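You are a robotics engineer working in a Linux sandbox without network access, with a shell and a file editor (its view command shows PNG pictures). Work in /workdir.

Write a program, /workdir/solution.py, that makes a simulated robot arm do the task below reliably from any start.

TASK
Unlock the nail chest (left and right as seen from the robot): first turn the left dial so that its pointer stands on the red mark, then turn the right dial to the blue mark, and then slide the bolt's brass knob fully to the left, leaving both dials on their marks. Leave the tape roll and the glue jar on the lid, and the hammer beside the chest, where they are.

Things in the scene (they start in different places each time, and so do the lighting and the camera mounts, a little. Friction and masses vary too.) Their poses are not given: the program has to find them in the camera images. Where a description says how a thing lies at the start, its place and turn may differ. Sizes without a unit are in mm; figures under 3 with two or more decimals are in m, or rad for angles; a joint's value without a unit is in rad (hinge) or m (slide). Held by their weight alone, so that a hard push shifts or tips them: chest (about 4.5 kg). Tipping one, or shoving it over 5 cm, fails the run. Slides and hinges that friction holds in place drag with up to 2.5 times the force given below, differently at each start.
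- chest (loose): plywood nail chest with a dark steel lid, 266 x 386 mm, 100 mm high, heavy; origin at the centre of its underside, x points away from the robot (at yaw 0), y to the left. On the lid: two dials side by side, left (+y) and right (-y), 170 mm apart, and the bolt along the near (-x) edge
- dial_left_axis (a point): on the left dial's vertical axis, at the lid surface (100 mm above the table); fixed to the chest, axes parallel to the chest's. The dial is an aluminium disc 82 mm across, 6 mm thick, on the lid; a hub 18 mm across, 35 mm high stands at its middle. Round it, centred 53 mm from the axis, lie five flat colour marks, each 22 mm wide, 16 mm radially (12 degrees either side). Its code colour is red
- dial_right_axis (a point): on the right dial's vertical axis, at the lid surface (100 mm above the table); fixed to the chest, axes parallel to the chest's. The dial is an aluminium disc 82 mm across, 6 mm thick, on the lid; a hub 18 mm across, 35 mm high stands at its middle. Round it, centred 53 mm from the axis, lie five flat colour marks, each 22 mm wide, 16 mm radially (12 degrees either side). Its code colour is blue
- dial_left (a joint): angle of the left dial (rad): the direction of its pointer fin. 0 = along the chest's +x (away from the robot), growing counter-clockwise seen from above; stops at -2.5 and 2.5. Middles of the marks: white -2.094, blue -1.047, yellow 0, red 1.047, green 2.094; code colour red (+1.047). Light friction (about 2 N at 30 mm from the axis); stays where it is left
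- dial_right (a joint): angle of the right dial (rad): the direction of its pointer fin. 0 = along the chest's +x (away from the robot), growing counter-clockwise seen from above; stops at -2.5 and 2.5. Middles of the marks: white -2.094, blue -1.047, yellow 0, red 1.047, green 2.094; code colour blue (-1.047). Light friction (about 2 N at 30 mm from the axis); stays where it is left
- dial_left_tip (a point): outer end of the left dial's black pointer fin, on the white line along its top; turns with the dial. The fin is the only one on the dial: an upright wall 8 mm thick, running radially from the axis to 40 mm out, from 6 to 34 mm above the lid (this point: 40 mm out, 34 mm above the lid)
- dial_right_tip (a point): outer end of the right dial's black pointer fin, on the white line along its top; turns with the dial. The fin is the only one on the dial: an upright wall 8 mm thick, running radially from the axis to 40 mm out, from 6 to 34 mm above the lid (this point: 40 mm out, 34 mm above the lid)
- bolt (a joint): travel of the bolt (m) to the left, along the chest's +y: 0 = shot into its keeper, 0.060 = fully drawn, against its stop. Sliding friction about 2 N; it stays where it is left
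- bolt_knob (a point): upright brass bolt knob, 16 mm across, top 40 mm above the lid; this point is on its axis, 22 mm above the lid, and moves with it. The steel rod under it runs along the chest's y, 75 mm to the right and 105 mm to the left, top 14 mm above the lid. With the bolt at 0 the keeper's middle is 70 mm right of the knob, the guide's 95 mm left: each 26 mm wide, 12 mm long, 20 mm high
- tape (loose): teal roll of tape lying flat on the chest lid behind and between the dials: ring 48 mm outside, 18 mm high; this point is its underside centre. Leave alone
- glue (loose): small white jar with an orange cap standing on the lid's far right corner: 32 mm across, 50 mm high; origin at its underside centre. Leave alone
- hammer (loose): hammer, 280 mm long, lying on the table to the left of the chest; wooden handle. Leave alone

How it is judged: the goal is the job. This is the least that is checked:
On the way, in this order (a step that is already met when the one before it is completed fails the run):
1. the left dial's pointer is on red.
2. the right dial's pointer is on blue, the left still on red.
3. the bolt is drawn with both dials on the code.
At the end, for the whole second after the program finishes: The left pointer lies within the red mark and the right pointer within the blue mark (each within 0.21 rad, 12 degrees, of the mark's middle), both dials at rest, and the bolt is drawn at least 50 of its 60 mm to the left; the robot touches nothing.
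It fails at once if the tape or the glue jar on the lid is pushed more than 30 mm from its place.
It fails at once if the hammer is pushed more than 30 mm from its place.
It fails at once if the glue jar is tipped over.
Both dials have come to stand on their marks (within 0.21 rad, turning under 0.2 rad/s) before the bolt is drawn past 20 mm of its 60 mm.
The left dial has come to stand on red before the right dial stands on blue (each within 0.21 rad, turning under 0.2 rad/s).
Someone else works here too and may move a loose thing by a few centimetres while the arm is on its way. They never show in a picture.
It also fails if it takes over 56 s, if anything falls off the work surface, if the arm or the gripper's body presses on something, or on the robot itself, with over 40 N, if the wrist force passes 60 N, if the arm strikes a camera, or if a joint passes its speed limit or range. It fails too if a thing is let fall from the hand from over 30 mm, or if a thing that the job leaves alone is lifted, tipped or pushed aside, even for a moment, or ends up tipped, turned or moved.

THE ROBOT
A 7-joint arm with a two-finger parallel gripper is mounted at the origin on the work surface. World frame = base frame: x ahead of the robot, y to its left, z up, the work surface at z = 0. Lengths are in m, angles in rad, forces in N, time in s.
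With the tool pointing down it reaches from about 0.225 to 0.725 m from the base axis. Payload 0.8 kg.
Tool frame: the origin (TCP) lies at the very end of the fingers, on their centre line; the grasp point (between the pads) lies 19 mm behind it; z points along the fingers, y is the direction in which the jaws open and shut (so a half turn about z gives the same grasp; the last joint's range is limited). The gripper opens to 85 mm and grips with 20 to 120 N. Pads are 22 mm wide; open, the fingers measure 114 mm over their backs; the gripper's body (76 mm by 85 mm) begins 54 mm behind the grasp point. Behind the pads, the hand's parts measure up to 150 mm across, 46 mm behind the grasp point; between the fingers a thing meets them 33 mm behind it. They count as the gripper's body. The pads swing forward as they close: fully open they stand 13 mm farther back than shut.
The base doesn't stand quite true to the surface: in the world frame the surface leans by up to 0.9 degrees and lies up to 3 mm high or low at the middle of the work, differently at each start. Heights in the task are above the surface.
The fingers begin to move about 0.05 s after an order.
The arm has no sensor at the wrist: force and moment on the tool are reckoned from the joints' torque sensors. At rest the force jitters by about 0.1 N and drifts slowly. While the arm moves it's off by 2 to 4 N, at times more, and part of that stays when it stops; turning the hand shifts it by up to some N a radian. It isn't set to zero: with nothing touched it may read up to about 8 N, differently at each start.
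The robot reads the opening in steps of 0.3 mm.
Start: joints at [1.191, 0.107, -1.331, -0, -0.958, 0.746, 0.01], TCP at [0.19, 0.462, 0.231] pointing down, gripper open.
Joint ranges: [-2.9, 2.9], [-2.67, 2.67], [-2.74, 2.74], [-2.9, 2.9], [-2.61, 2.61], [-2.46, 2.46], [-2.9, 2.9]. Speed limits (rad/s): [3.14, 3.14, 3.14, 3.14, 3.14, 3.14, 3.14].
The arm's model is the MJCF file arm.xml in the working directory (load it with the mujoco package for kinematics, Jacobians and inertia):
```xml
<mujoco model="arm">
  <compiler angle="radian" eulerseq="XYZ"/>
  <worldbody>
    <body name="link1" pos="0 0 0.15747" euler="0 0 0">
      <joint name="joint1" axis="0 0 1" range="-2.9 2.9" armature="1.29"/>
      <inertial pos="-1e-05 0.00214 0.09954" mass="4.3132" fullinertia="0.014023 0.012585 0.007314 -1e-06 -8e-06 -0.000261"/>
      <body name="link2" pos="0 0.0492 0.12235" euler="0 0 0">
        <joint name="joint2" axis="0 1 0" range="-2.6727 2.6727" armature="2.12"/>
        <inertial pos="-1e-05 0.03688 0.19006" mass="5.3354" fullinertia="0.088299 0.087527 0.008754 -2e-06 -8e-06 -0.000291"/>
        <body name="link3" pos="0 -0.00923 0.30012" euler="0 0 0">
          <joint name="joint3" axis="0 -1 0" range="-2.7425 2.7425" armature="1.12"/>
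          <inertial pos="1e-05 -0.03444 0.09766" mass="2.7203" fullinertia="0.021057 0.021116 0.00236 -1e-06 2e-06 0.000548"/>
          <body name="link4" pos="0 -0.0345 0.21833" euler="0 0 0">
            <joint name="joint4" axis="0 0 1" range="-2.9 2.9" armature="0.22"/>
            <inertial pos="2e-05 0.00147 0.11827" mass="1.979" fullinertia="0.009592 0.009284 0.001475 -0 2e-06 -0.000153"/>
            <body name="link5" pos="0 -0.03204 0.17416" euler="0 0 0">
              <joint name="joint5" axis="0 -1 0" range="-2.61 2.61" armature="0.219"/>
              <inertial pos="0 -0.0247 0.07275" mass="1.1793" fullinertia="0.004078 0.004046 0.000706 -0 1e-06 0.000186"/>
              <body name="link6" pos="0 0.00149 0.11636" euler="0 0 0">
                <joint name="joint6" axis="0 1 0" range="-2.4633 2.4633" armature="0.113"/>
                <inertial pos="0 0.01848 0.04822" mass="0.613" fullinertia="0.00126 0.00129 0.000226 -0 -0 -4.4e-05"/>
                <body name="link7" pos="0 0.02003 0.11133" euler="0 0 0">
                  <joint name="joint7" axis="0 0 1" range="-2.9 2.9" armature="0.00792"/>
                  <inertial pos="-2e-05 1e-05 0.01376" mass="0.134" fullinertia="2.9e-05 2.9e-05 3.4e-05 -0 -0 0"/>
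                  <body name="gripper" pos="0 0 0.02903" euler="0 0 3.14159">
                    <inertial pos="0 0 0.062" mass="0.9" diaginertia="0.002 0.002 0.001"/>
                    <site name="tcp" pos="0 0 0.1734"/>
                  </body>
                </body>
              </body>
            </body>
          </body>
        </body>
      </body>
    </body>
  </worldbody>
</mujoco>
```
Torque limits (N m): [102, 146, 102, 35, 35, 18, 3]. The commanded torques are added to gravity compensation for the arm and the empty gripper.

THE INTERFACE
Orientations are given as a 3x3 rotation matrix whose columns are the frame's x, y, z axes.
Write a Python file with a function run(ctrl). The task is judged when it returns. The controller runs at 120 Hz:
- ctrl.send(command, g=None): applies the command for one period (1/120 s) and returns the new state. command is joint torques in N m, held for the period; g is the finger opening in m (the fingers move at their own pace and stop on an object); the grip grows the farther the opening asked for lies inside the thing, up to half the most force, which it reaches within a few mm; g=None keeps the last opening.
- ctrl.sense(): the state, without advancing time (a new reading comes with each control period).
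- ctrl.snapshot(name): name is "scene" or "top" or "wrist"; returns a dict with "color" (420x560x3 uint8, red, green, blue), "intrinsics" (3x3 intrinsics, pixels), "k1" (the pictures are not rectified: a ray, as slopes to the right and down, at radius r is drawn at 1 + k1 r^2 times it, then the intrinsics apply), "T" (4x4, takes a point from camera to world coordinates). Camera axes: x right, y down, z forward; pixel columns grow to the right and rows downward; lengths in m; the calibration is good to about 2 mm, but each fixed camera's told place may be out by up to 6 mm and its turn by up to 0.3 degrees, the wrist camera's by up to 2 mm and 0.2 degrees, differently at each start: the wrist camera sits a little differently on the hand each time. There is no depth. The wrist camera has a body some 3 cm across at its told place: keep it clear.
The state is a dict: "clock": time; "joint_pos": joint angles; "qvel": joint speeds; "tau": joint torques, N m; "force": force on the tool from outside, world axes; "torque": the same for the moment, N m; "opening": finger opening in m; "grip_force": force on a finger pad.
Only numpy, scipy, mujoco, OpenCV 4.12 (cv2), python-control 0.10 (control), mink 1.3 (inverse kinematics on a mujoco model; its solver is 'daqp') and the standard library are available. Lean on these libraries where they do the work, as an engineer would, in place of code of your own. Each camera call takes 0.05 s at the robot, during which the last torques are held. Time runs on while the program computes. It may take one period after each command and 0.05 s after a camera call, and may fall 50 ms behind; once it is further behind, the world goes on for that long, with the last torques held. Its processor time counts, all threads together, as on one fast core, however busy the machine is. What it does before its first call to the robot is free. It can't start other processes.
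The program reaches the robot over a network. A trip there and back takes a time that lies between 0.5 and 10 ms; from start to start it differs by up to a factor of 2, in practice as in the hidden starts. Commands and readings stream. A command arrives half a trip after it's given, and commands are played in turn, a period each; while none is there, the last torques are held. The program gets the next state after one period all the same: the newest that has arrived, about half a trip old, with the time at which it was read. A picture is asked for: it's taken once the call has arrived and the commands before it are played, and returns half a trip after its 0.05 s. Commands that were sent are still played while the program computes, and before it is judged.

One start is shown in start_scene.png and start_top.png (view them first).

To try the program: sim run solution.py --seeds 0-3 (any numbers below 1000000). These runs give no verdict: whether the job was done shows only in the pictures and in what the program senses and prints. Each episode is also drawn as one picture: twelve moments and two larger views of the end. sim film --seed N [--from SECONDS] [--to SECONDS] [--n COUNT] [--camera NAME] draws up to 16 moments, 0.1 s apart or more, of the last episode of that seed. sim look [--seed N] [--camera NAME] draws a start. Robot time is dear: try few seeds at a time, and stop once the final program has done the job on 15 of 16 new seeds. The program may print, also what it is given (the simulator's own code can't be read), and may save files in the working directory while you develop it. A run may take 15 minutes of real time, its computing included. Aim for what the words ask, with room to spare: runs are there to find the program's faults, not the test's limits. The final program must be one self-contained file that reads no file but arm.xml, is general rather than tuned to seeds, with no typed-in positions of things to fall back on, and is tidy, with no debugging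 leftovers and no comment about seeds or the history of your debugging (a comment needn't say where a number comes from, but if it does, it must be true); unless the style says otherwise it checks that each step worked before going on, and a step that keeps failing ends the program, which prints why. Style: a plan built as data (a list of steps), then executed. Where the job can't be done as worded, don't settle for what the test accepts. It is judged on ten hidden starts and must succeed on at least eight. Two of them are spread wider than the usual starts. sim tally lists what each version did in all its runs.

View /workdir/start_scene.png

View /workdir/start_top.png

```bash
cd /workdir; ls -la; cat arm.xml | head -5; sim --help; sim run --help; sim look --help; sim film --help; nproc
```

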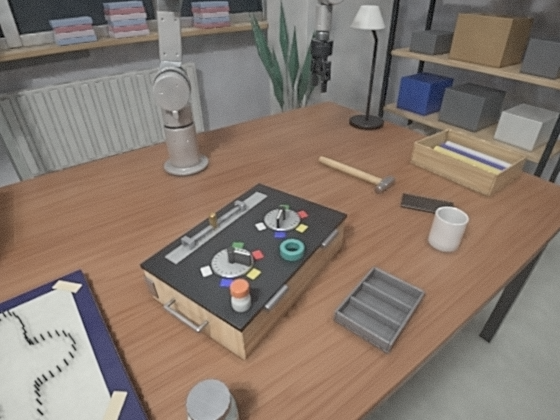

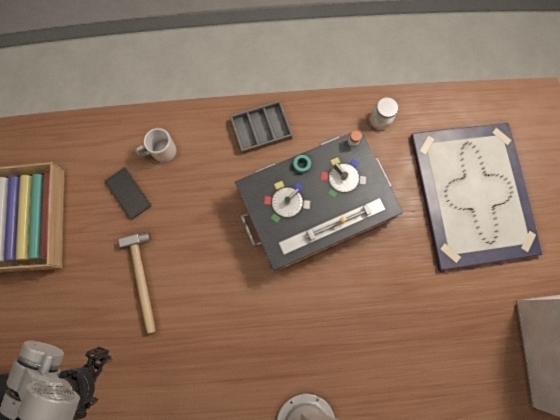

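```text
total 668
drwxr-xr-x  3 agent agent   4096 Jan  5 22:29 .
drwxr-xr-x 23 root  root    4096 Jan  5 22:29 ..
-rw-r--r--  1 agent agent   2409 Jan  1  1970 arm.xml
drwxr-xr-x  2 agent agent   4096 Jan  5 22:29 pics
-rw-r--r--  1 agent agent 363046 Jan  1  1970 start_scene.png
-rw-r--r--  1 agent agent 301176 Jan  1  1970 start_top.png
<mujoco model="arm">
  <compiler angle="radian" eulerseq="XYZ"/>
  <worldbody>
    <body name="link1" pos="0 0 0.15747" euler="0 0 0">
      <joint name="joint1" axis="0 0 1" range="-2.9 2.9" armature="1.29"/>
usage: sim [-h] {run,look,film,tally} ...

positional arguments:
  {run,look,film,tally}

options:
  -h, --help            show this help message and exit
usage: sim run [-h] [--seeds SEEDS] [--film] program

positional arguments:
  program

options:
  -h, --help     show this help message and exit
  --seeds SEEDS
  --film
usage: sim look [-h] [--seed SEED] [--camera CAMERA]

options:
  -h, --help       show this help message and exit
  --seed SEED
  --camera CAMERA
usage: sim film [-h] [--seed SEED] [--from START] [--to STOP] [--n N]
                [--camera CAMERA]

options:
  -h, --help       show this help message and exit
  --seed SEED
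  --from START
  --to STOP
  --n N
  --camera CAMERA
4
```

```bash
cd /workdir; for s in 1 2 3 4 5 6; do sim look --seed $s --camera top; done; sim look --seed 1 --camera wrist; ls pics; sim tally
```

```text
picture: /workdir/pics/look_1.png
picture: /workdir/pics/look_2.png
picture: /workdir/pics/look_3.png
picture: /workdir/pics/look_4.png
picture: /workdir/pics/look_5.png
picture: /workdir/pics/look_6.png
picture: /workdir/pics/look_7.png
look_1.png
look_2.png
look_3.png
look_4.png
look_5.png
look_6.png
look_7.png
no runs yet
```

```bash
cd /workdir; python3 -c "
import cv2,numpy as np
ims=[cv2.imread(f'pics/look_{i}.png') for i in range(1,8)]
print([i.shape for i in ims])
ims=[cv2.resize(i,(560,420)) for i in ims]+[np.zeros((420,560,3),np.uint8)]*2
cv2.imwrite('m.png',np.vstack([np.hstack(ims[i:i+3]) for i in (0,3,6)]))"
```

View /workdir/m.png

```text
[(420, 560, 3), (420, 560, 3), (420, 560, 3), (420, 560, 3), (420, 560, 3), (420, 560, 3), (420, 560, 3)]
```

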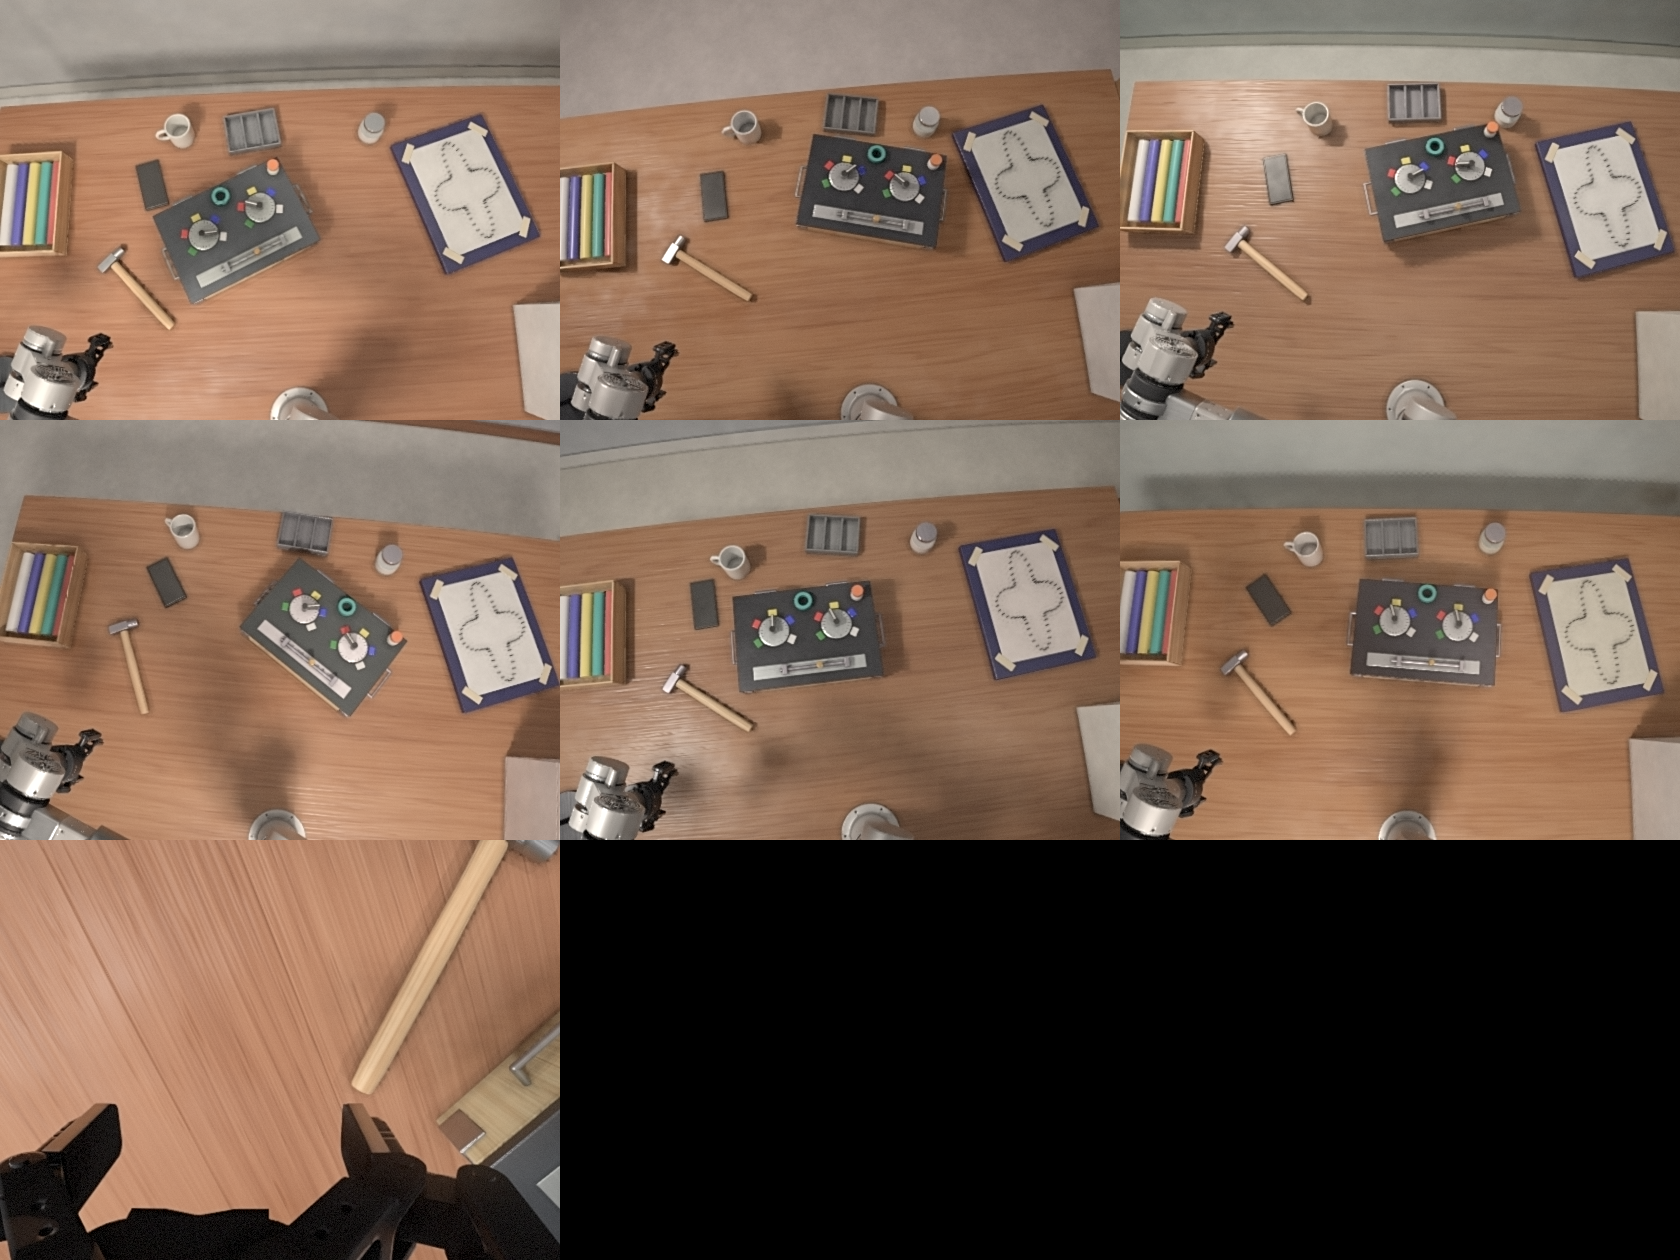

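```bash
cd /workdir; mkdir -p data; cat > probe0.py <<'E'
import pickle,time,numpy as np
def run(ctrl):
    s=ctrl.sense()
    d={n:ctrl.snapshot(n) for n in('top','scene','wrist')}
    d['s']=s; d['s2']=ctrl.sense()
    import os
    pickle.dump(d,open('data/p0_%d.pkl'%(int(d['top']['color'].sum())%100000),'wb'))
    np.set_printoptions(precision=4,suppress=True)
    print(int(d['top']['color'].sum())%100000,s,d['s2'])
    for n in('top','scene','wrist'): print(n,d[n]['intrinsics'],d[n]['k1'],d[n]['T'],d[n].keys())
E
sim run probe0.py --seeds 0-4; ls data
```

```text
seed 0: ran (1.46 s)
  peaks (forces smoothed over 0.04 s; joint_speed as a share of its limit): {'wrist_N': 1.61, 'joint_speed': 0.03}
  printed:
    81415 {'clock': 0.0, 'joint_pos': array([ 1.191 ,  0.1164, -1.3431,  0.0014, -0.9614,  0.7461,  0.0102]), 'qvel': array([-0.0019, -0.0008, -0.0016, -0.0001,  0.0009,  0.0029,  0.0003]), 'tau': array([  0.5724, -26.7294,  22.3108,  -0.2568,   1.3154,   0.7012,
            -0.0687]), 'force': array([ 1.7856,  1.3264, -2.0875]), 'torque': array([ 0.1691, -0.39  , -0.1039]), 'grip_force': 0.0, 'opening': 0.085272} {'clock': 0.1583, 'joint_pos': array([ 1.1911,  0.1158, -1.3425,  0.0014, -0.9612,  0.7461,  0.0101]), 'qvel': array([-0.0003, -0.0001, -0.0006,  0.0005,  0.0014,  0.0008,  0.0012]), 'tau': array([  0.6452, -26.6691,  22.0877,  -0.2219,   1.3487,   0.4612,
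            -0.0999]), 'force': array([ 1.705 ,  1.165 , -1.6188]), 'torque': array([ 0.1093, -0.3707, -0.0871]), 'grip_force': 0.0, 'opening': 0.085272}
    top [[428.0184   0.     277.0089]
     [  0.     428.0184 207.3764]
     [  0.       0.       1.    ]] -0.09729323638737752 [[-0.025  -0.9766  0.2136  0.3206]
     [-0.9996  0.0267  0.005   0.0247]
     [-0.0106 -0.2134 -0.9769  1.2213]
     [ 0.      0.      0.      1.    ]] dict_keys(['color', 'intrinsics', 'k1', 'T'])
    scene [[337.8395   0.     282.9648]
     [  0.     337.8395 211.5161]
     [  0.       0.       1.    ]] -0.06258222845727394 [[ 0.5997  0.4544 -0.6587  1.0952]
     [ 0.8002 -0.3307  0.5003 -0.3672]
     [ 0.0095 -0.8271 -0.5619  0.5622]
     [ 0.      0.      0.      1.    ]] dict_keys(['color', 'intrinsics', 'k1', 'T'])
    wrist [[369.0302   0.     272.5418]
     [  0.     369.0302 205.7442]
     [  0.       0.       1.    ]] -0.03990747610339014 [[ 0.9252 -0.3636 -0.1086  0.2273]
     [-0.3795 -0.8876 -0.2611  0.5161]
     [-0.0015  0.2828 -0.9592  0.3622]
     [ 0.      0.      0.      1.    ]] dict_keys(['color', 'intrinsics', 'k1', 'T'])
seed 1: ran (1.46 s)
  peaks (forces smoothed over 0.04 s; joint_speed as a share of its limit): {'wrist_N': 1.61, 'joint_speed': 0.03}
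  printed:
    24977 {'clock': 0.0, 'joint_pos': array([ 1.1912,  0.1162, -1.3431,  0.0013, -0.9615,  0.7462,  0.0101]), 'qvel': array([-0.0016, -0.0001,  0.002 ,  0.0016,  0.0011,  0.0015,  0.0008]), 'tau': array([  0.1172, -25.4416,  22.9338,  -0.5839,   2.7614,  -0.3817,
            -0.0832]), 'force': array([-0.3841, -2.7657, -0.5788]), 'torque': array([-0.1088,  0.0298, -0.1164]), 'grip_force': 0.0, 'opening': 0.085272} {'clock': 0.1583, 'joint_pos': array([ 1.1912,  0.1157, -1.3425,  0.0013, -0.9612,  0.7461,  0.0101]), 'qvel': array([ 0.0009,  0.0007,  0.0018,  0.0017, -0.0009, -0.0001,  0.0018]), 'tau': array([  0.138 , -25.2353,  22.4653,  -0.7305,   2.5591,  -0.4563,
            -0.1409]), 'force': array([-0.5201, -2.6594,  0.2545]), 'torque': array([-0.0863,  0.0329, -0.1084]), 'grip_force': 0.0, 'opening': 0.085272}
    top [[428.0184   0.     277.0089]
     [  0.     428.0184 207.3764]
     [  0.       0.       1.    ]] -0.09729323638737752 [[-0.0396 -0.977   0.2095  0.3182]
     [-0.9992  0.0405 -0.0001  0.0465]
     [-0.0084 -0.2093 -0.9778  1.2426]
     [ 0.      0.      0.      1.    ]] dict_keys(['color', 'intrinsics', 'k1', 'T'])
    scene [[337.8395   0.     282.9648]
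     [  0.     337.8395 211.5161]
     [  0.       0.       1.    ]] -0.06258222845727394 [[ 0.6226  0.4058 -0.6691  1.1043]
     [ 0.7825 -0.3229  0.5323 -0.3835]
     [-0.0001 -0.855  -0.5186  0.5182]
     [ 0.      0.      0.      1.    ]] dict_keys(['color', 'intrinsics', 'k1', 'T'])
    wrist [[369.0302   0.     272.5418]
     [  0.     369.0302 205.7442]
     [  0.       0.       1.    ]] -0.03990747610339014 [[ 0.9253 -0.3635 -0.1086  0.2272]
     [-0.3793 -0.8876 -0.2612  0.5161]
     [-0.0014  0.2828 -0.9592  0.3623]
     [ 0.      0.      0.      1.    ]] dict_keys(['color', 'intrinsics', 'k1', 'T'])
seed 2: ran (1.46 s)
  peaks (forces smoothed over 0.04 s; joint_speed as a share of its limit): {'wrist_N': 1.59, 'joint_speed': 0.03}
  printed:
    4432 {'clock': 0.0, 'joint_pos': array([ 1.1911,  0.1164, -1.3431,  0.0014, -0.9614,  0.7462,  0.0101]), 'qvel': array([ 0.0012,  0.0007,  0.0011, -0.0014,  0.0009,  0.0005,  0.0002]), 'tau': array([ -0.149 , -26.9567,  22.9307,  -1.0344,   2.0217,   0.1669,
             0.0045]), 'force': array([-0.1523,  0.1803, -2.1909]), 'torque': array([0.0708, 0.1492, 0.0035]), 'grip_force': 0.0, 'opening': 0.085272} {'clock': 0.1583, 'joint_pos': array([ 1.1911,  0.1159, -1.3425,  0.0013, -0.9612,  0.746 ,  0.0101]), 'qvel': array([-0.0001,  0.0001, -0.0007,  0.0002,  0.0009,  0.0017,  0.0003]), 'tau': array([  0.08  , -26.7561,  22.8709,  -1.0102,   1.9983,  -0.0732,
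            -0.0667]), 'force': array([-0.2064, -0.3589, -1.9368]), 'torque': array([ 0.1388,  0.1668, -0.0448]), 'grip_force': 0.0, 'opening': 0.085272}
    top [[428.0184   0.     277.0089]
     [  0.     428.0184 207.3764]
     [  0.       0.       1.    ]] -0.09729323638737752 [[-0.1015 -0.9703  0.2197  0.3109]
     [-0.9948  0.1008 -0.0145  0.0495]
     [-0.0081 -0.22   -0.9755  1.2439]
     [ 0.      0.      0.      1.    ]] dict_keys(['color', 'intrinsics', 'k1', 'T'])
    scene [[337.8395   0.     282.9648]
     [  0.     337.8395 211.5161]
     [  0.       0.       1.    ]] -0.06258222845727394 [[ 0.5882  0.4474 -0.6737  1.1129]
     [ 0.8087 -0.3355  0.4832 -0.362 ]
     [-0.0099 -0.829  -0.5591  0.5455]
     [ 0.      0.      0.      1.    ]] dict_keys(['color', 'intrinsics', 'k1', 'T'])
    wrist [[369.0302   0.     272.5418]
     [  0.     369.0302 205.7442]
     [  0.       0.       1.    ]] -0.03990747610339014 [[ 0.9252 -0.3636 -0.1086  0.2273]
     [-0.3795 -0.8876 -0.2611  0.5161]
     [-0.0014  0.2828 -0.9592  0.3622]
     [ 0.      0.      0.      1.    ]] dict_keys(['color', 'intrinsics', 'k1', 'T'])
seed 3: ran (1.46 s)
  peaks (forces smoothed over 0.04 s; joint_speed as a share of its limit): {'wrist_N': 1.61, 'joint_speed': 0.03}
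  printed:
    38271 {'clock': 0.0, 'joint_pos': array([ 1.1909,  0.1164, -1.3431,  0.0013, -0.9614,  0.7461,  0.0101]), 'qvel': array([ 0.0002,  0.001 , -0.0004, -0.001 , -0.    , -0.0011, -0.    ]), 'tau': array([  0.6688, -24.7801,  20.6142,  -0.5528,   1.2853,   0.4972,
             0.0312]), 'force': array([1.0825, 0.99  , 2.0433]), 'torque': array([ 0.1276, -0.1211, -0.0196]), 'grip_force': 0.0, 'opening': 0.085272} {'clock': 0.1583, 'joint_pos': array([ 1.1909,  0.1159, -1.3425,  0.0013, -0.9611,  0.746 ,  0.0101]), 'qvel': array([-0.0005, -0.0006,  0.0019, -0.0008, -0.0008, -0.0004,  0.0003]), 'tau': array([  0.5284, -24.6486,  20.5023,  -0.5955,   1.2518,   0.3436,
             0.0319]), 'force': array([0.6687, 0.9248, 2.5014]), 'torque': array([ 0.1076, -0.0896,  0.0016]), 'grip_force': 0.0, 'opening': 0.085272}
    top [[428.0184   0.     277.0089]
     [  0.     428.0184 207.3764]
     [  0.       0.       1.    ]] -0.09729323638737752 [[ 0.0231 -0.9791  0.202   0.3087]
     [-0.9997 -0.0207  0.0144  0.0403]
     [-0.0099 -0.2022 -0.9793  1.24  ]
     [ 0.      0.      0.      1.    ]] dict_keys(['color', 'intrinsics', 'k1', 'T'])
    scene [[337.8395   0.     282.9648]
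     [  0.     337.8395 211.5161]
     [  0.       0.       1.    ]] -0.06258222845727394 [[ 0.596   0.4599 -0.6582  1.1054]
     [ 0.803  -0.3344  0.4934 -0.3741]
     [ 0.0068 -0.8226 -0.5686  0.5542]
     [ 0.      0.      0.      1.    ]] dict_keys(['color', 'intrinsics', 'k1', 'T'])
    wrist [[369.0302   0.     272.5418]
     [  0.     369.0302 205.7442]
     [  0.       0.       1.    ]] -0.03990747610339014 [[ 0.9251 -0.3638 -0.1086  0.2275]
     [-0.3797 -0.8875 -0.2611  0.516 ]
     [-0.0013  0.2828 -0.9592  0.3622]
     [ 0.      0.      0.      1.    ]] dict_keys(['color', 'intrinsics', 'k1', 'T'])
seed 4: ran (1.46 s)
  peaks (forces smoothed over 0.04 s; joint_speed as a share of its limit): {'wrist_N': 1.57, 'joint_speed': 0.03}
  printed:
    48464 {'clock': 0.0, 'joint_pos': array([ 1.1912,  0.1162, -1.3431,  0.0014, -0.9615,  0.7462,  0.01  ]), 'qvel': array([-0.0006, -0.0008, -0.0009,  0.0004,  0.0007, -0.0003, -0.    ]), 'tau': array([ -1.5264, -25.7809,  23.1103,  -1.9799,   2.9184,  -0.5507,
            -0.2467]), 'force': array([-3.8217, -1.2242, -0.6361]), 'torque': array([-0.1342,  0.5752, -0.2289]), 'grip_force': 0.0, 'opening': 0.085272} {'clock': 0.1583, 'joint_pos': array([ 1.1912,  0.1157, -1.3425,  0.0013, -0.9613,  0.7461,  0.0101]), 'qvel': array([-0.    ,  0.001 ,  0.0015,  0.0001,  0.001 , -0.0003, -0.0003]), 'tau': array([ -1.1718, -25.6147,  22.8208,  -1.7222,   2.7719,  -0.6673,
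            -0.1746]), 'force': array([-3.1756, -1.3334, -0.1913]), 'torque': array([-0.1543,  0.4933, -0.2162]), 'grip_force': 0.0, 'opening': 0.085272}
    top [[428.0184   0.     277.0089]
     [  0.     428.0184 207.3764]
     [  0.       0.       1.    ]] -0.09729323638737752 [[ 0.0854 -0.9732  0.2136  0.3148]
     [-0.9963 -0.0846  0.0126  0.0357]
     [ 0.0058 -0.2139 -0.9768  1.2483]
     [ 0.      0.      0.      1.    ]] dict_keys(['color', 'intrinsics', 'k1', 'T'])
    scene [[337.8395   0.     282.9648]
     [  0.     337.8395 211.5161]
     [  0.       0.       1.    ]] -0.06258222845727394 [[ 0.5875  0.4209 -0.6912  1.116 ]
     [ 0.809  -0.3238  0.4905 -0.3452]
     [-0.0173 -0.8474 -0.5307  0.5489]
     [ 0.      0.      0.      1.    ]] dict_keys(['color', 'intrinsics', 'k1', 'T'])
    wrist [[369.0302   0.     272.5418]
     [  0.     369.0302 205.7442]
     [  0.       0.       1.    ]] -0.03990747610339014 [[ 0.9252 -0.3635 -0.1086  0.2273]
     [-0.3794 -0.8876 -0.2612  0.5161]
     [-0.0014  0.2828 -0.9592  0.3623]
     [ 0.      0.      0.      1.    ]] dict_keys(['color', 'intrinsics', 'k1', 'T'])
5 run
p0_24977.pkl
p0_38271.pkl
p0_4432.pkl
p0_48464.pkl
p0_81415.pkl
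```

```bash
cd /workdir; cat > a.py <<'E'
import pickle,numpy as np,mujoco,cv2,glob
np.set_printoptions(precision=4,suppress=True)
m=mujoco.MjModel.from_xml_path('arm.xml');d=mujoco.MjData(m)
D=pickle.load(open('data/p0_81415.pkl','rb'))
d.qpos[:]=D['s2']['joint_pos'];mujoco.mj_forward(m,d)
T=np.eye(4);T[:3,:3]=d.site_xmat[0].reshape(3,3);T[:3,3]=d.site_xpos[0]
print(T);print(np.linalg.inv(T)@D['wrist']['T'])
M=np.zeros((7,7));
try: mujoco.mj_fullM(m,M,d.qM)
except Exception as e: print(e); mujoco.mj_fullM(m,d,M)
print(M,mujoco.__version__)
def proj(c,P):
    p=(P-c['T'][:3,3])@c['T'][:3,:3];s=p[...,:2]/p[...,2:];s=s*(1+c['k1']*(s**2).sum(-1,keepdims=True))
    K=c['intrinsics'];return s*[K[0,0],K[1,1]]+K[:2,2]
out=[]
for f in [81415,24977,4432,38271,48464]:
    D=pickle.load(open(f'data/p0_{f}.pkl','rb'))
    x,y=np.meshgrid(np.arange(.8,.25,-.001),np.arange(.32,-.32,-.001),indexing='ij')
    uv=proj(D['top'],np.stack([x,y,x*0+.1],-1)).astype('f')
    out.append(cv2.remap(D['top']['color'],uv,None,cv2.INTER_CUBIC)[...,::-1])
out.append(out[0]*0)
cv2.imwrite('m.png',np.vstack([np.hstack(out[:3]),np.hstack(out[3:])]))
E
python3 a.py
```

View /workdir/m.png

```text
[[ 0.3797  0.9251 -0.0101  0.1873]
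 [ 0.9248 -0.3798 -0.0218  0.4572]
 [-0.024  -0.0011 -0.9997  0.221 ]
 [ 0.      0.      0.      1.    ]]
[[ 0.0004 -0.9657 -0.2597  0.0662]
 [ 1.      0.0005 -0.0002  0.0145]
 [ 0.0003 -0.2597  0.9657 -0.1429]
 [ 0.      0.      0.      1.    ]]
mj_fullM(): incompatible function arguments. The following argument types are supported:
    1. (m: mujoco._structs.MjModel, d: mujoco._structs.MjData, dst: typing.Annotated[numpy.typing.NDArray[numpy.float64], "[m, n]", "flags.writeable", "flags.c_contiguous"]) -> None

Invoked with: <mujoco._structs.MjModel object at 0x7f9b1deb6fb0>, array([[0., 0., 0., 0., 0., 0., 0.],
       [0., 0., 0., 0., 0., 0., 0.],
       [0., 0., 0., 0., 0., 0., 0.],
       [0., 0., 0., 0., 0., 0., 0.],
       [0., 0., 0., 0., 0., 0., 0.],
       [0., 0., 0., 0., 0., 0., 0.],
       [0., 0., 0., 0., 0., 0., 0.]]), array([ 2.3757,  4.0389, -0.0778,  2.0516, -0.9462,  0.0029,  0.3337,
       -0.0358,  0.0414,  0.2267,  0.3343, -0.0038,  0.1655, -0.0415,
        0.0052,  0.1567, -0.0632, -0.0003, -0.051 , -0.0172, -0.0011,
        0.009 , -0.    ,  0.    , -0.0001, -0.    ,  0.    , -0.001 ])
[[ 2.3757 -0.0778  0.0029  0.2267  0.0052 -0.0011 -0.001 ]
 [-0.0778  4.0389 -0.9462  0.0414 -0.0415 -0.0172  0.    ]
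 [ 0.0029 -0.9462  2.0516 -0.0358  0.1655 -0.051  -0.    ]
 [ 0.2267  0.0414 -0.0358  0.3337 -0.0038 -0.0003 -0.0001]
 [ 0.0052 -0.0415  0.1655 -0.0038  0.3343 -0.0632  0.    ]
 [-0.0011 -0.0172 -0.051  -0.0003 -0.0632  0.1567 -0.    ]
 [-0.001   0.     -0.     -0.0001  0.     -0.      0.009 ]] 3.10.0
```

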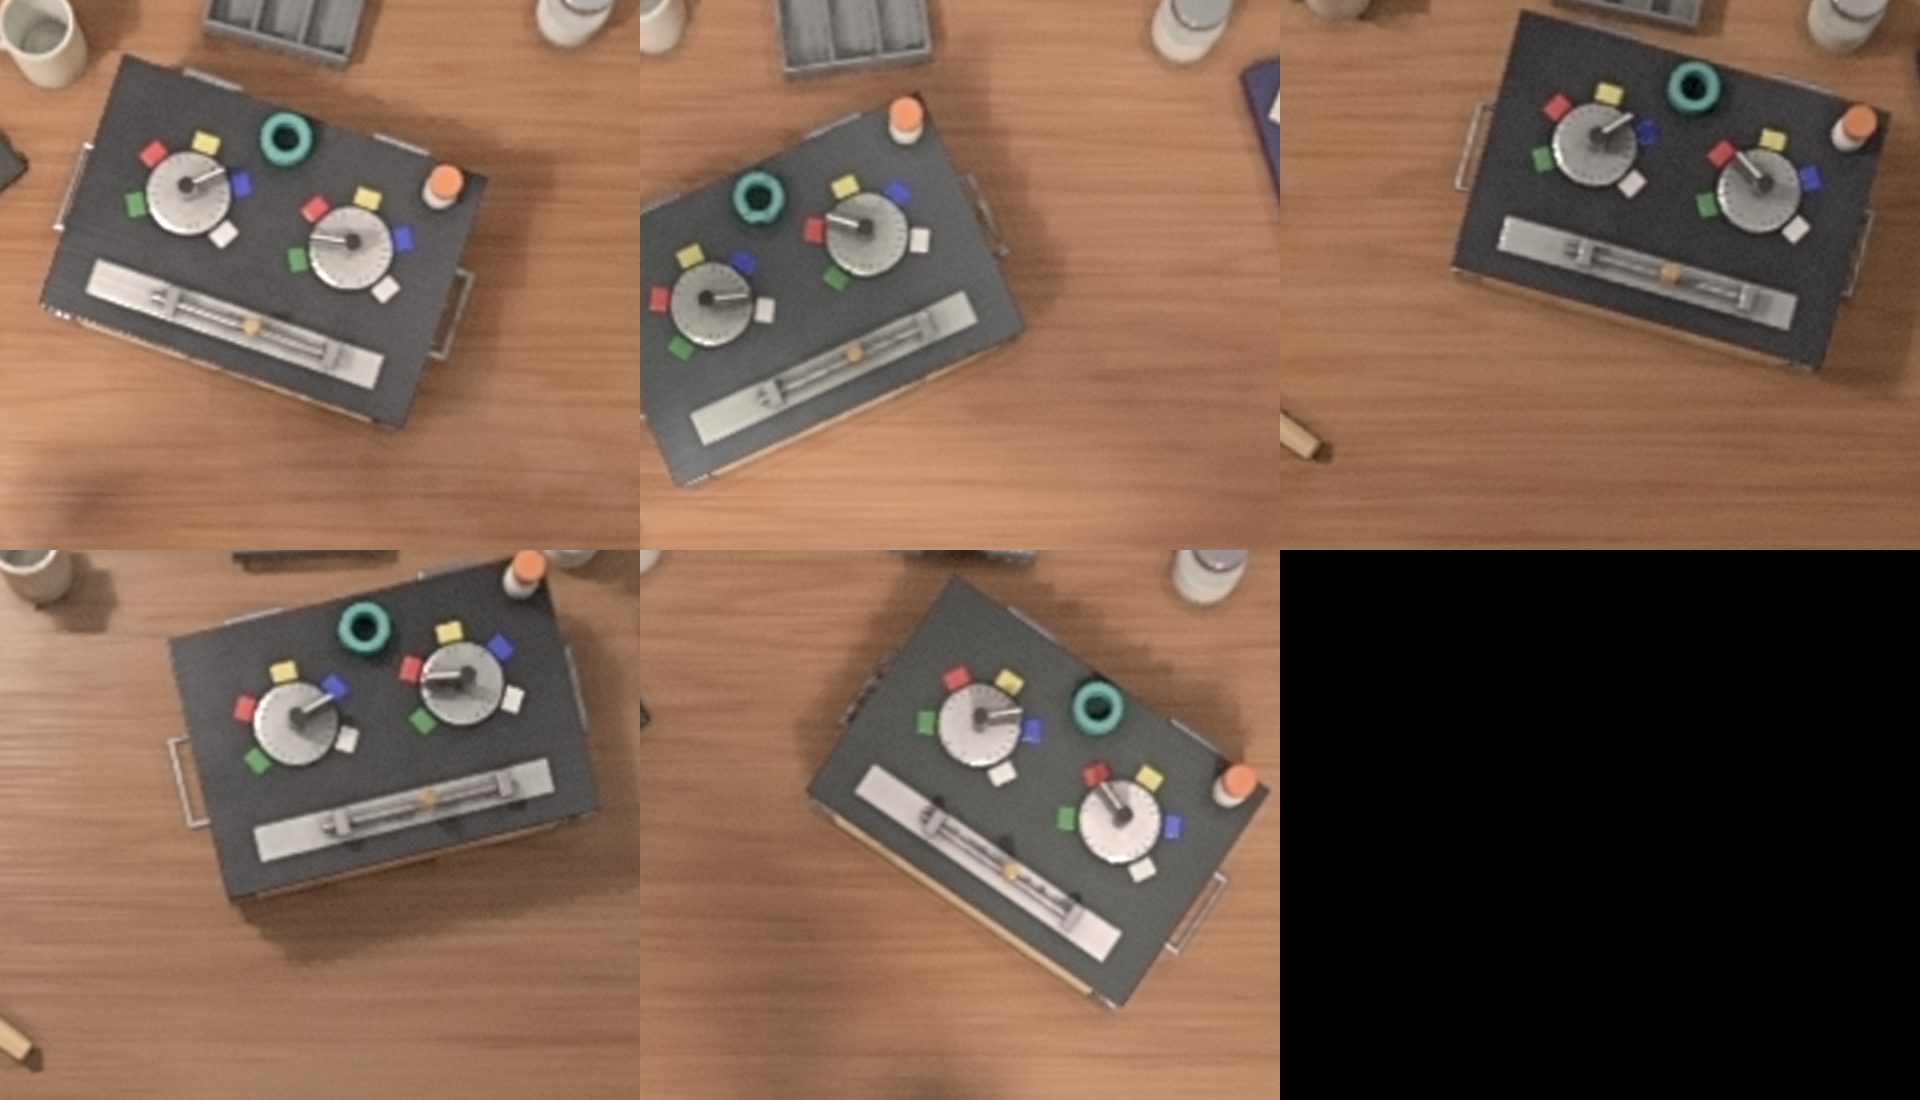

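```bash
cd /workdir; cat > core.py <<'E'
import itertools
import cv2, mink, mujoco, numpy as np
from scipy.interpolate import CubicSpline
from scipy.optimize import least_squares
cv2.setNumThreads(1)
DT=1/120
LID=0.1
MARKS={'white':-2.094,'blue':-1.047,'yellow':0.,'red':1.047,'green':2.094}
DIALS={'left':np.array([0,.085,0]),'right':np.array([0,-.085,0])}
HUES={'red':(178,7,110),'yellow':(27,7,80),'green':(62,16,70),'blue':(119,12,90)}
def rz(a):
    c,s=np.cos(a),np.sin(a);return np.array([[c,-s,0],[s,c,0],[0,0,1.]])
def radial(a): return np.array([np.cos(a),np.sin(a),0.])
def down(yaw): return rz(yaw)@np.diag([1.,-1,-1])
class View:
    def __init__(s,c):
        s.rgb=c['color'];s.K=np.array(c['intrinsics']);s.k1=c['k1'];s.R=np.array(c['T'])[:3,:3];s.o=np.array(c['T'])[:3,3]
    def project(s,P):
        p=(P-s.o)@s.R;u=p[...,:2]/p[...,2:];u=u*(1+s.k1*(u**2).sum(-1,keepdims=True))
        return u*np.diag(s.K)[:2]+s.K[:2,2]
    def on_plane(s,uv,z):
        u=cv2.undistortPoints(np.array(uv,float).reshape(-1,1,2),s.K,np.array([s.k1,0,0,0])).reshape(-1,2)
        r=np.c_[u,np.ones(len(u))]@s.R.T
        return s.o+r*(z-s.o[2])/r[:,2:]
def blobs(v):
    hsv=cv2.cvtColor(cv2.GaussianBlur(v.rgb,(3,3),0),cv2.COLOR_RGB2HSV).astype(np.int16)
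    out=[]
    for c,(h,w,sm) in HUES.items():
        m=(abs((hsv[...,0]-h+90)%180-90)<=w)&(hsv[...,1]>sm)&(hsv[...,2]>50)
        n,l,st,ce=cv2.connectedComponentsWithStats(m.astype(np.uint8))
        P=v.on_plane(ce,LID);dep=(P-v.o)@v.R[:,2]
        A=st[:,4]*(dep/v.K[0,0])**2/(.022*.016)
        out+=[(c,ce[i],P[i],A[i]) for i in range(1,n) if .3<A[i]<2.2]
    return out
MODEL=[(c,d+.053*radial(MARKS[c])) for d in DIALS.values() for c in HUES]
def locate(v):
    B=blobs(v)
    pairs=[(m,b[2],b[1],b[3]) for c,m in MODEL for b in B if b[0]==c]
    M=np.array([p[0] for p in pairs]);W=np.array([p[1] for p in pairs]);U=np.array([p[2] for p in pairs])
    m=M[:,0]+1j*M[:,1];w=W[:,0]+1j*W[:,1];best=None
    for i,j in itertools.combinations(range(len(m)),2):
        dm,dw=m[i]-m[j],w[i]-w[j]
        if abs(dm)<.04 or abs(abs(dw/dm)-1)>.08: continue
        r=dw/dm;t=w[i]-r*m[i];ok=abs(r*m+t-w)<.007
        if best is None or ok.sum()>best[0].sum(): best=ok,r,t
    ok,r,t=best
    f=lambda x:np.r_[(v.project(M[ok]@rz(x[3]).T+x[:3])-U[ok]).ravel(),(x[2]-LID)/.01]
    s=least_squares(f,[t.real,t.imag,LID,np.angle(r)],method='lm')
    return s.x,ok.sum(),np.std(s.fun),np.array([p[3] for p in pairs])[ok]
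class Arm:
    def __init__(s,ctrl):
        s.m=mujoco.MjModel.from_xml_path('arm.xml');s.d=mujoco.MjData(s.m)
        s.cfg=mink.Configuration(s.m)
        s.task=mink.FrameTask('tcp','site',1.,.3);s.post=mink.PostureTask(s.m,np.array([.1,1,1,1,1,1,.1])*2e-3)
        s.lim=[mink.ConfigurationLimit(s.m,min_distance_from_limits=.08)]
        s.ctrl=ctrl;s.s=ctrl.sense();s.q=s.s['joint_pos'].copy();s.post.set_target(s.q)
        s.I=np.zeros(7);s.g=None;s.log=[];s.w=10.
    def ik(s,p,yaw,q):
        s.cfg.update(q);s.task.set_target(mink.SE3.from_rotation_and_translation(mink.SO3.from_matrix(down(yaw)),p))
        for _ in range(30):
            v=mink.solve_ik(s.cfg,[s.task,s.post],1.,'daqp',damping=1e-7,limits=s.lim)
            n=abs(v).max();s.cfg.integrate_inplace(v,min(1,.4/max(n,1e-9)))
            if n<1e-3:break
        return s.cfg.q.copy()
    def tick(s,q,qd,qdd):
        s.d.qpos[:]=q;mujoco.mj_forward(s.m,s.d);g=s.d.qfrc_bias.copy()
        e=q-qd*.005-s.s['joint_pos'];ed=qd-s.s['qvel']
        w=s.w*np.array([1,1,1,1.3,1.3,1.3,2])
        M=np.zeros((7,7));mujoco.mj_fullM(s.m,s.d,M);D=np.diag(M)
        s.I+=D*w*w*e*3*DT
        u=M@qdd+D*(w*w*e+1.4*w*ed)+s.I
        s.log.append(np.r_[s.s['clock'],q,qd,s.s['joint_pos'],s.s['qvel'],u,s.s['tau'],g,s.s['force'],M@qdd])
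        s.s=s.ctrl.send(u,s.g);s.q=q
    def move(s,q1,T):
        q0=s.q;n=int(T/DT)
        for t in np.arange(1,n+1)/n:
            s.tick(q0+(q1-q0)*(10*t**3-15*t**4+6*t**5),(q1-q0)*30*t*t*(1-t)**2/T,(q1-q0)*(60*t-180*t*t+120*t**3)/T/T)
    def hold(s,T): s.move(s.q,T)
E
cat > a.py <<'E'
from core import *
import pickle,time
np.set_printoptions(precision=4,suppress=True,linewidth=200)
for f in [81415,24977,4432,38271,48464]:
    D=pickle.load(open(f'data/p0_{f}.pkl','rb'))
    t=time.time();r=locate(View(D['top']));print(r,time.time()-t)
    print('   ',locate(View(D['scene'])))
    class C: sense=lambda s:D['s']
    a=Arm(C());x=r[0];t=time.time()
    print(a.ik(x[:3]+rz(x[3])@[-.05,0,.16],x[3],a.q),a.ik(x[:3]+rz(x[3])@[.025,-.085,.015],x[3],a.q),time.time()-t)
E
python3 a.py
cat core.py > probe1.py; cat >> probe1.py <<'E'
import pickle
def run(ctrl):
    a=Arm(ctrl);top=ctrl.snapshot('top');x=locate(View(top))[0];S=[top]
    for p,yaw,T,g,w in [([-.05,0,.16],0,2.2,.085,8),([0.01,.065,.065],-1,1.5,.085,10),([0.01,-.065,.065],1.2,2,.04,12),([-.105,-.02,.07],0,1.5,.04,14)]:
        a.g=g;a.w=w;a.move(a.ik(x[:3]+rz(x[3])@p,x[3]+yaw,a.q),T);a.hold(.8);S.append(ctrl.snapshot('wrist'));a.s=ctrl.sense()
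    k=int(top['color'].sum())%100000;print(k)
    pickle.dump((S,np.array(a.log)),open(f'data/p1_{k}.pkl','wb'))
E
```

```text
(array([ 0.5789,  0.0503,  0.1026, -0.328 ]), np.int64(8), np.float64(0.17007568819303856), array([0.8431, 1.3325, 0.5172, 1.125 , 0.8456, 1.0554, 0.4858, 0.9986])) 0.011094331741333008
Traceback (most recent call last):
  File "/workdir/a.py", line 7, in <module>
    print('   ',locate(View(D['scene'])))
                ~~~~~~^^^^^^^^^^^^^^^^^^
  File "/workdir/core.py", line 46, in locate
    ok,r,t=best
    ^^^^^^
TypeError: cannot unpack non-iterable NoneType object
```

```bash
cd /workdir; sed -i "/D\['scene'\]/d" a.py; python3 a.py && sim run probe1.py --seeds 3-4
```

```text
(array([ 0.5789,  0.0503,  0.1026, -0.328 ]), np.int64(8), np.float64(0.17007568819303856), array([0.8431, 1.3325, 0.5172, 1.125 , 0.8456, 1.0554, 0.4858, 0.9986])) 0.014525651931762695
[ 0.1337  0.2144 -1.1511 -0.     -0.9245  0.8515  0.4617] [-0.0576  0.3865 -1.2743 -0.     -0.8096  0.6712  0.2704] 0.0020678043365478516
(array([0.5316, 0.1706, 0.0974, 0.421 ]), np.int64(8), np.float64(0.2779355946620228), array([0.725 , 1.0096, 0.5499, 0.9025, 0.7432, 0.8408, 0.5429, 0.7533])) 0.012066364288330078
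[ 0.3096  0.1321 -1.2476 -0.     -0.9584  0.8036 -0.1114] [ 0.1819  0.4561 -1.2018 -0.     -0.7841  0.6996 -0.2391] 0.00142669677734375
(array([ 0.6318, -0.0772,  0.1013, -0.2717]), np.int64(8), np.float64(0.31739797401110165), array([1.1164, 1.7072, 0.5257, 1.0868, 1.1897, 1.663 , 0.5406, 1.1818])) 0.01082611083984375
[-0.1002  0.375  -0.9783 -0.     -0.8488  0.9394  0.1715] [-0.2484  0.6308 -0.9725 -0.     -0.7178  0.8205  0.0233] 0.0016314983367919922
(array([ 0.6473, -0.0598,  0.0993,  0.237 ]), np.int64(8), np.float64(0.2313115199610115), array([0.4564, 0.9462, 0.5127, 0.9182, 0.8781, 1.488 , 0.5824, 1.2135])) 0.011168241500854492
[-0.1106  0.4258 -0.9246 -0.     -0.8226  0.9685 -0.3476] [-0.1878  0.8079 -0.744  -0.     -0.6282  0.9614 -0.4248] 0.0020437240600585938
(array([ 0.5771, -0.0897,  0.0985, -0.5976]), np.int64(8), np.float64(0.2227334107977791), array([0.7117, 1.0869, 0.482 , 0.6761, 0.6214, 0.748 , 0.4009, 0.4198])) 0.009399175643920898
[-0.105   0.2253 -1.1487 -0.     -0.9186  0.8491  0.4926] [-0.2977  0.3909 -1.2783 -0.     -0.8064  0.666   0.3   ] 0.0018110275268554688
seed 3: ran (11.97 s)
  peaks (forces smoothed over 0.04 s; joint_speed as a share of its limit): {'wrist_N': 1.8, 'joint_speed': 0.72}
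  printed:
    38271
seed 4: ran (11.97 s)
  peaks (forces smoothed over 0.04 s; joint_speed as a share of its limit): {'wrist_N': 1.6, 'joint_speed': 0.72}
  printed:
    48464
seed 3 drawn, picture: /workdir/pics/film_7_3.png
seed 4 drawn, picture: /workdir/pics/film_7_4.png
2 run
```

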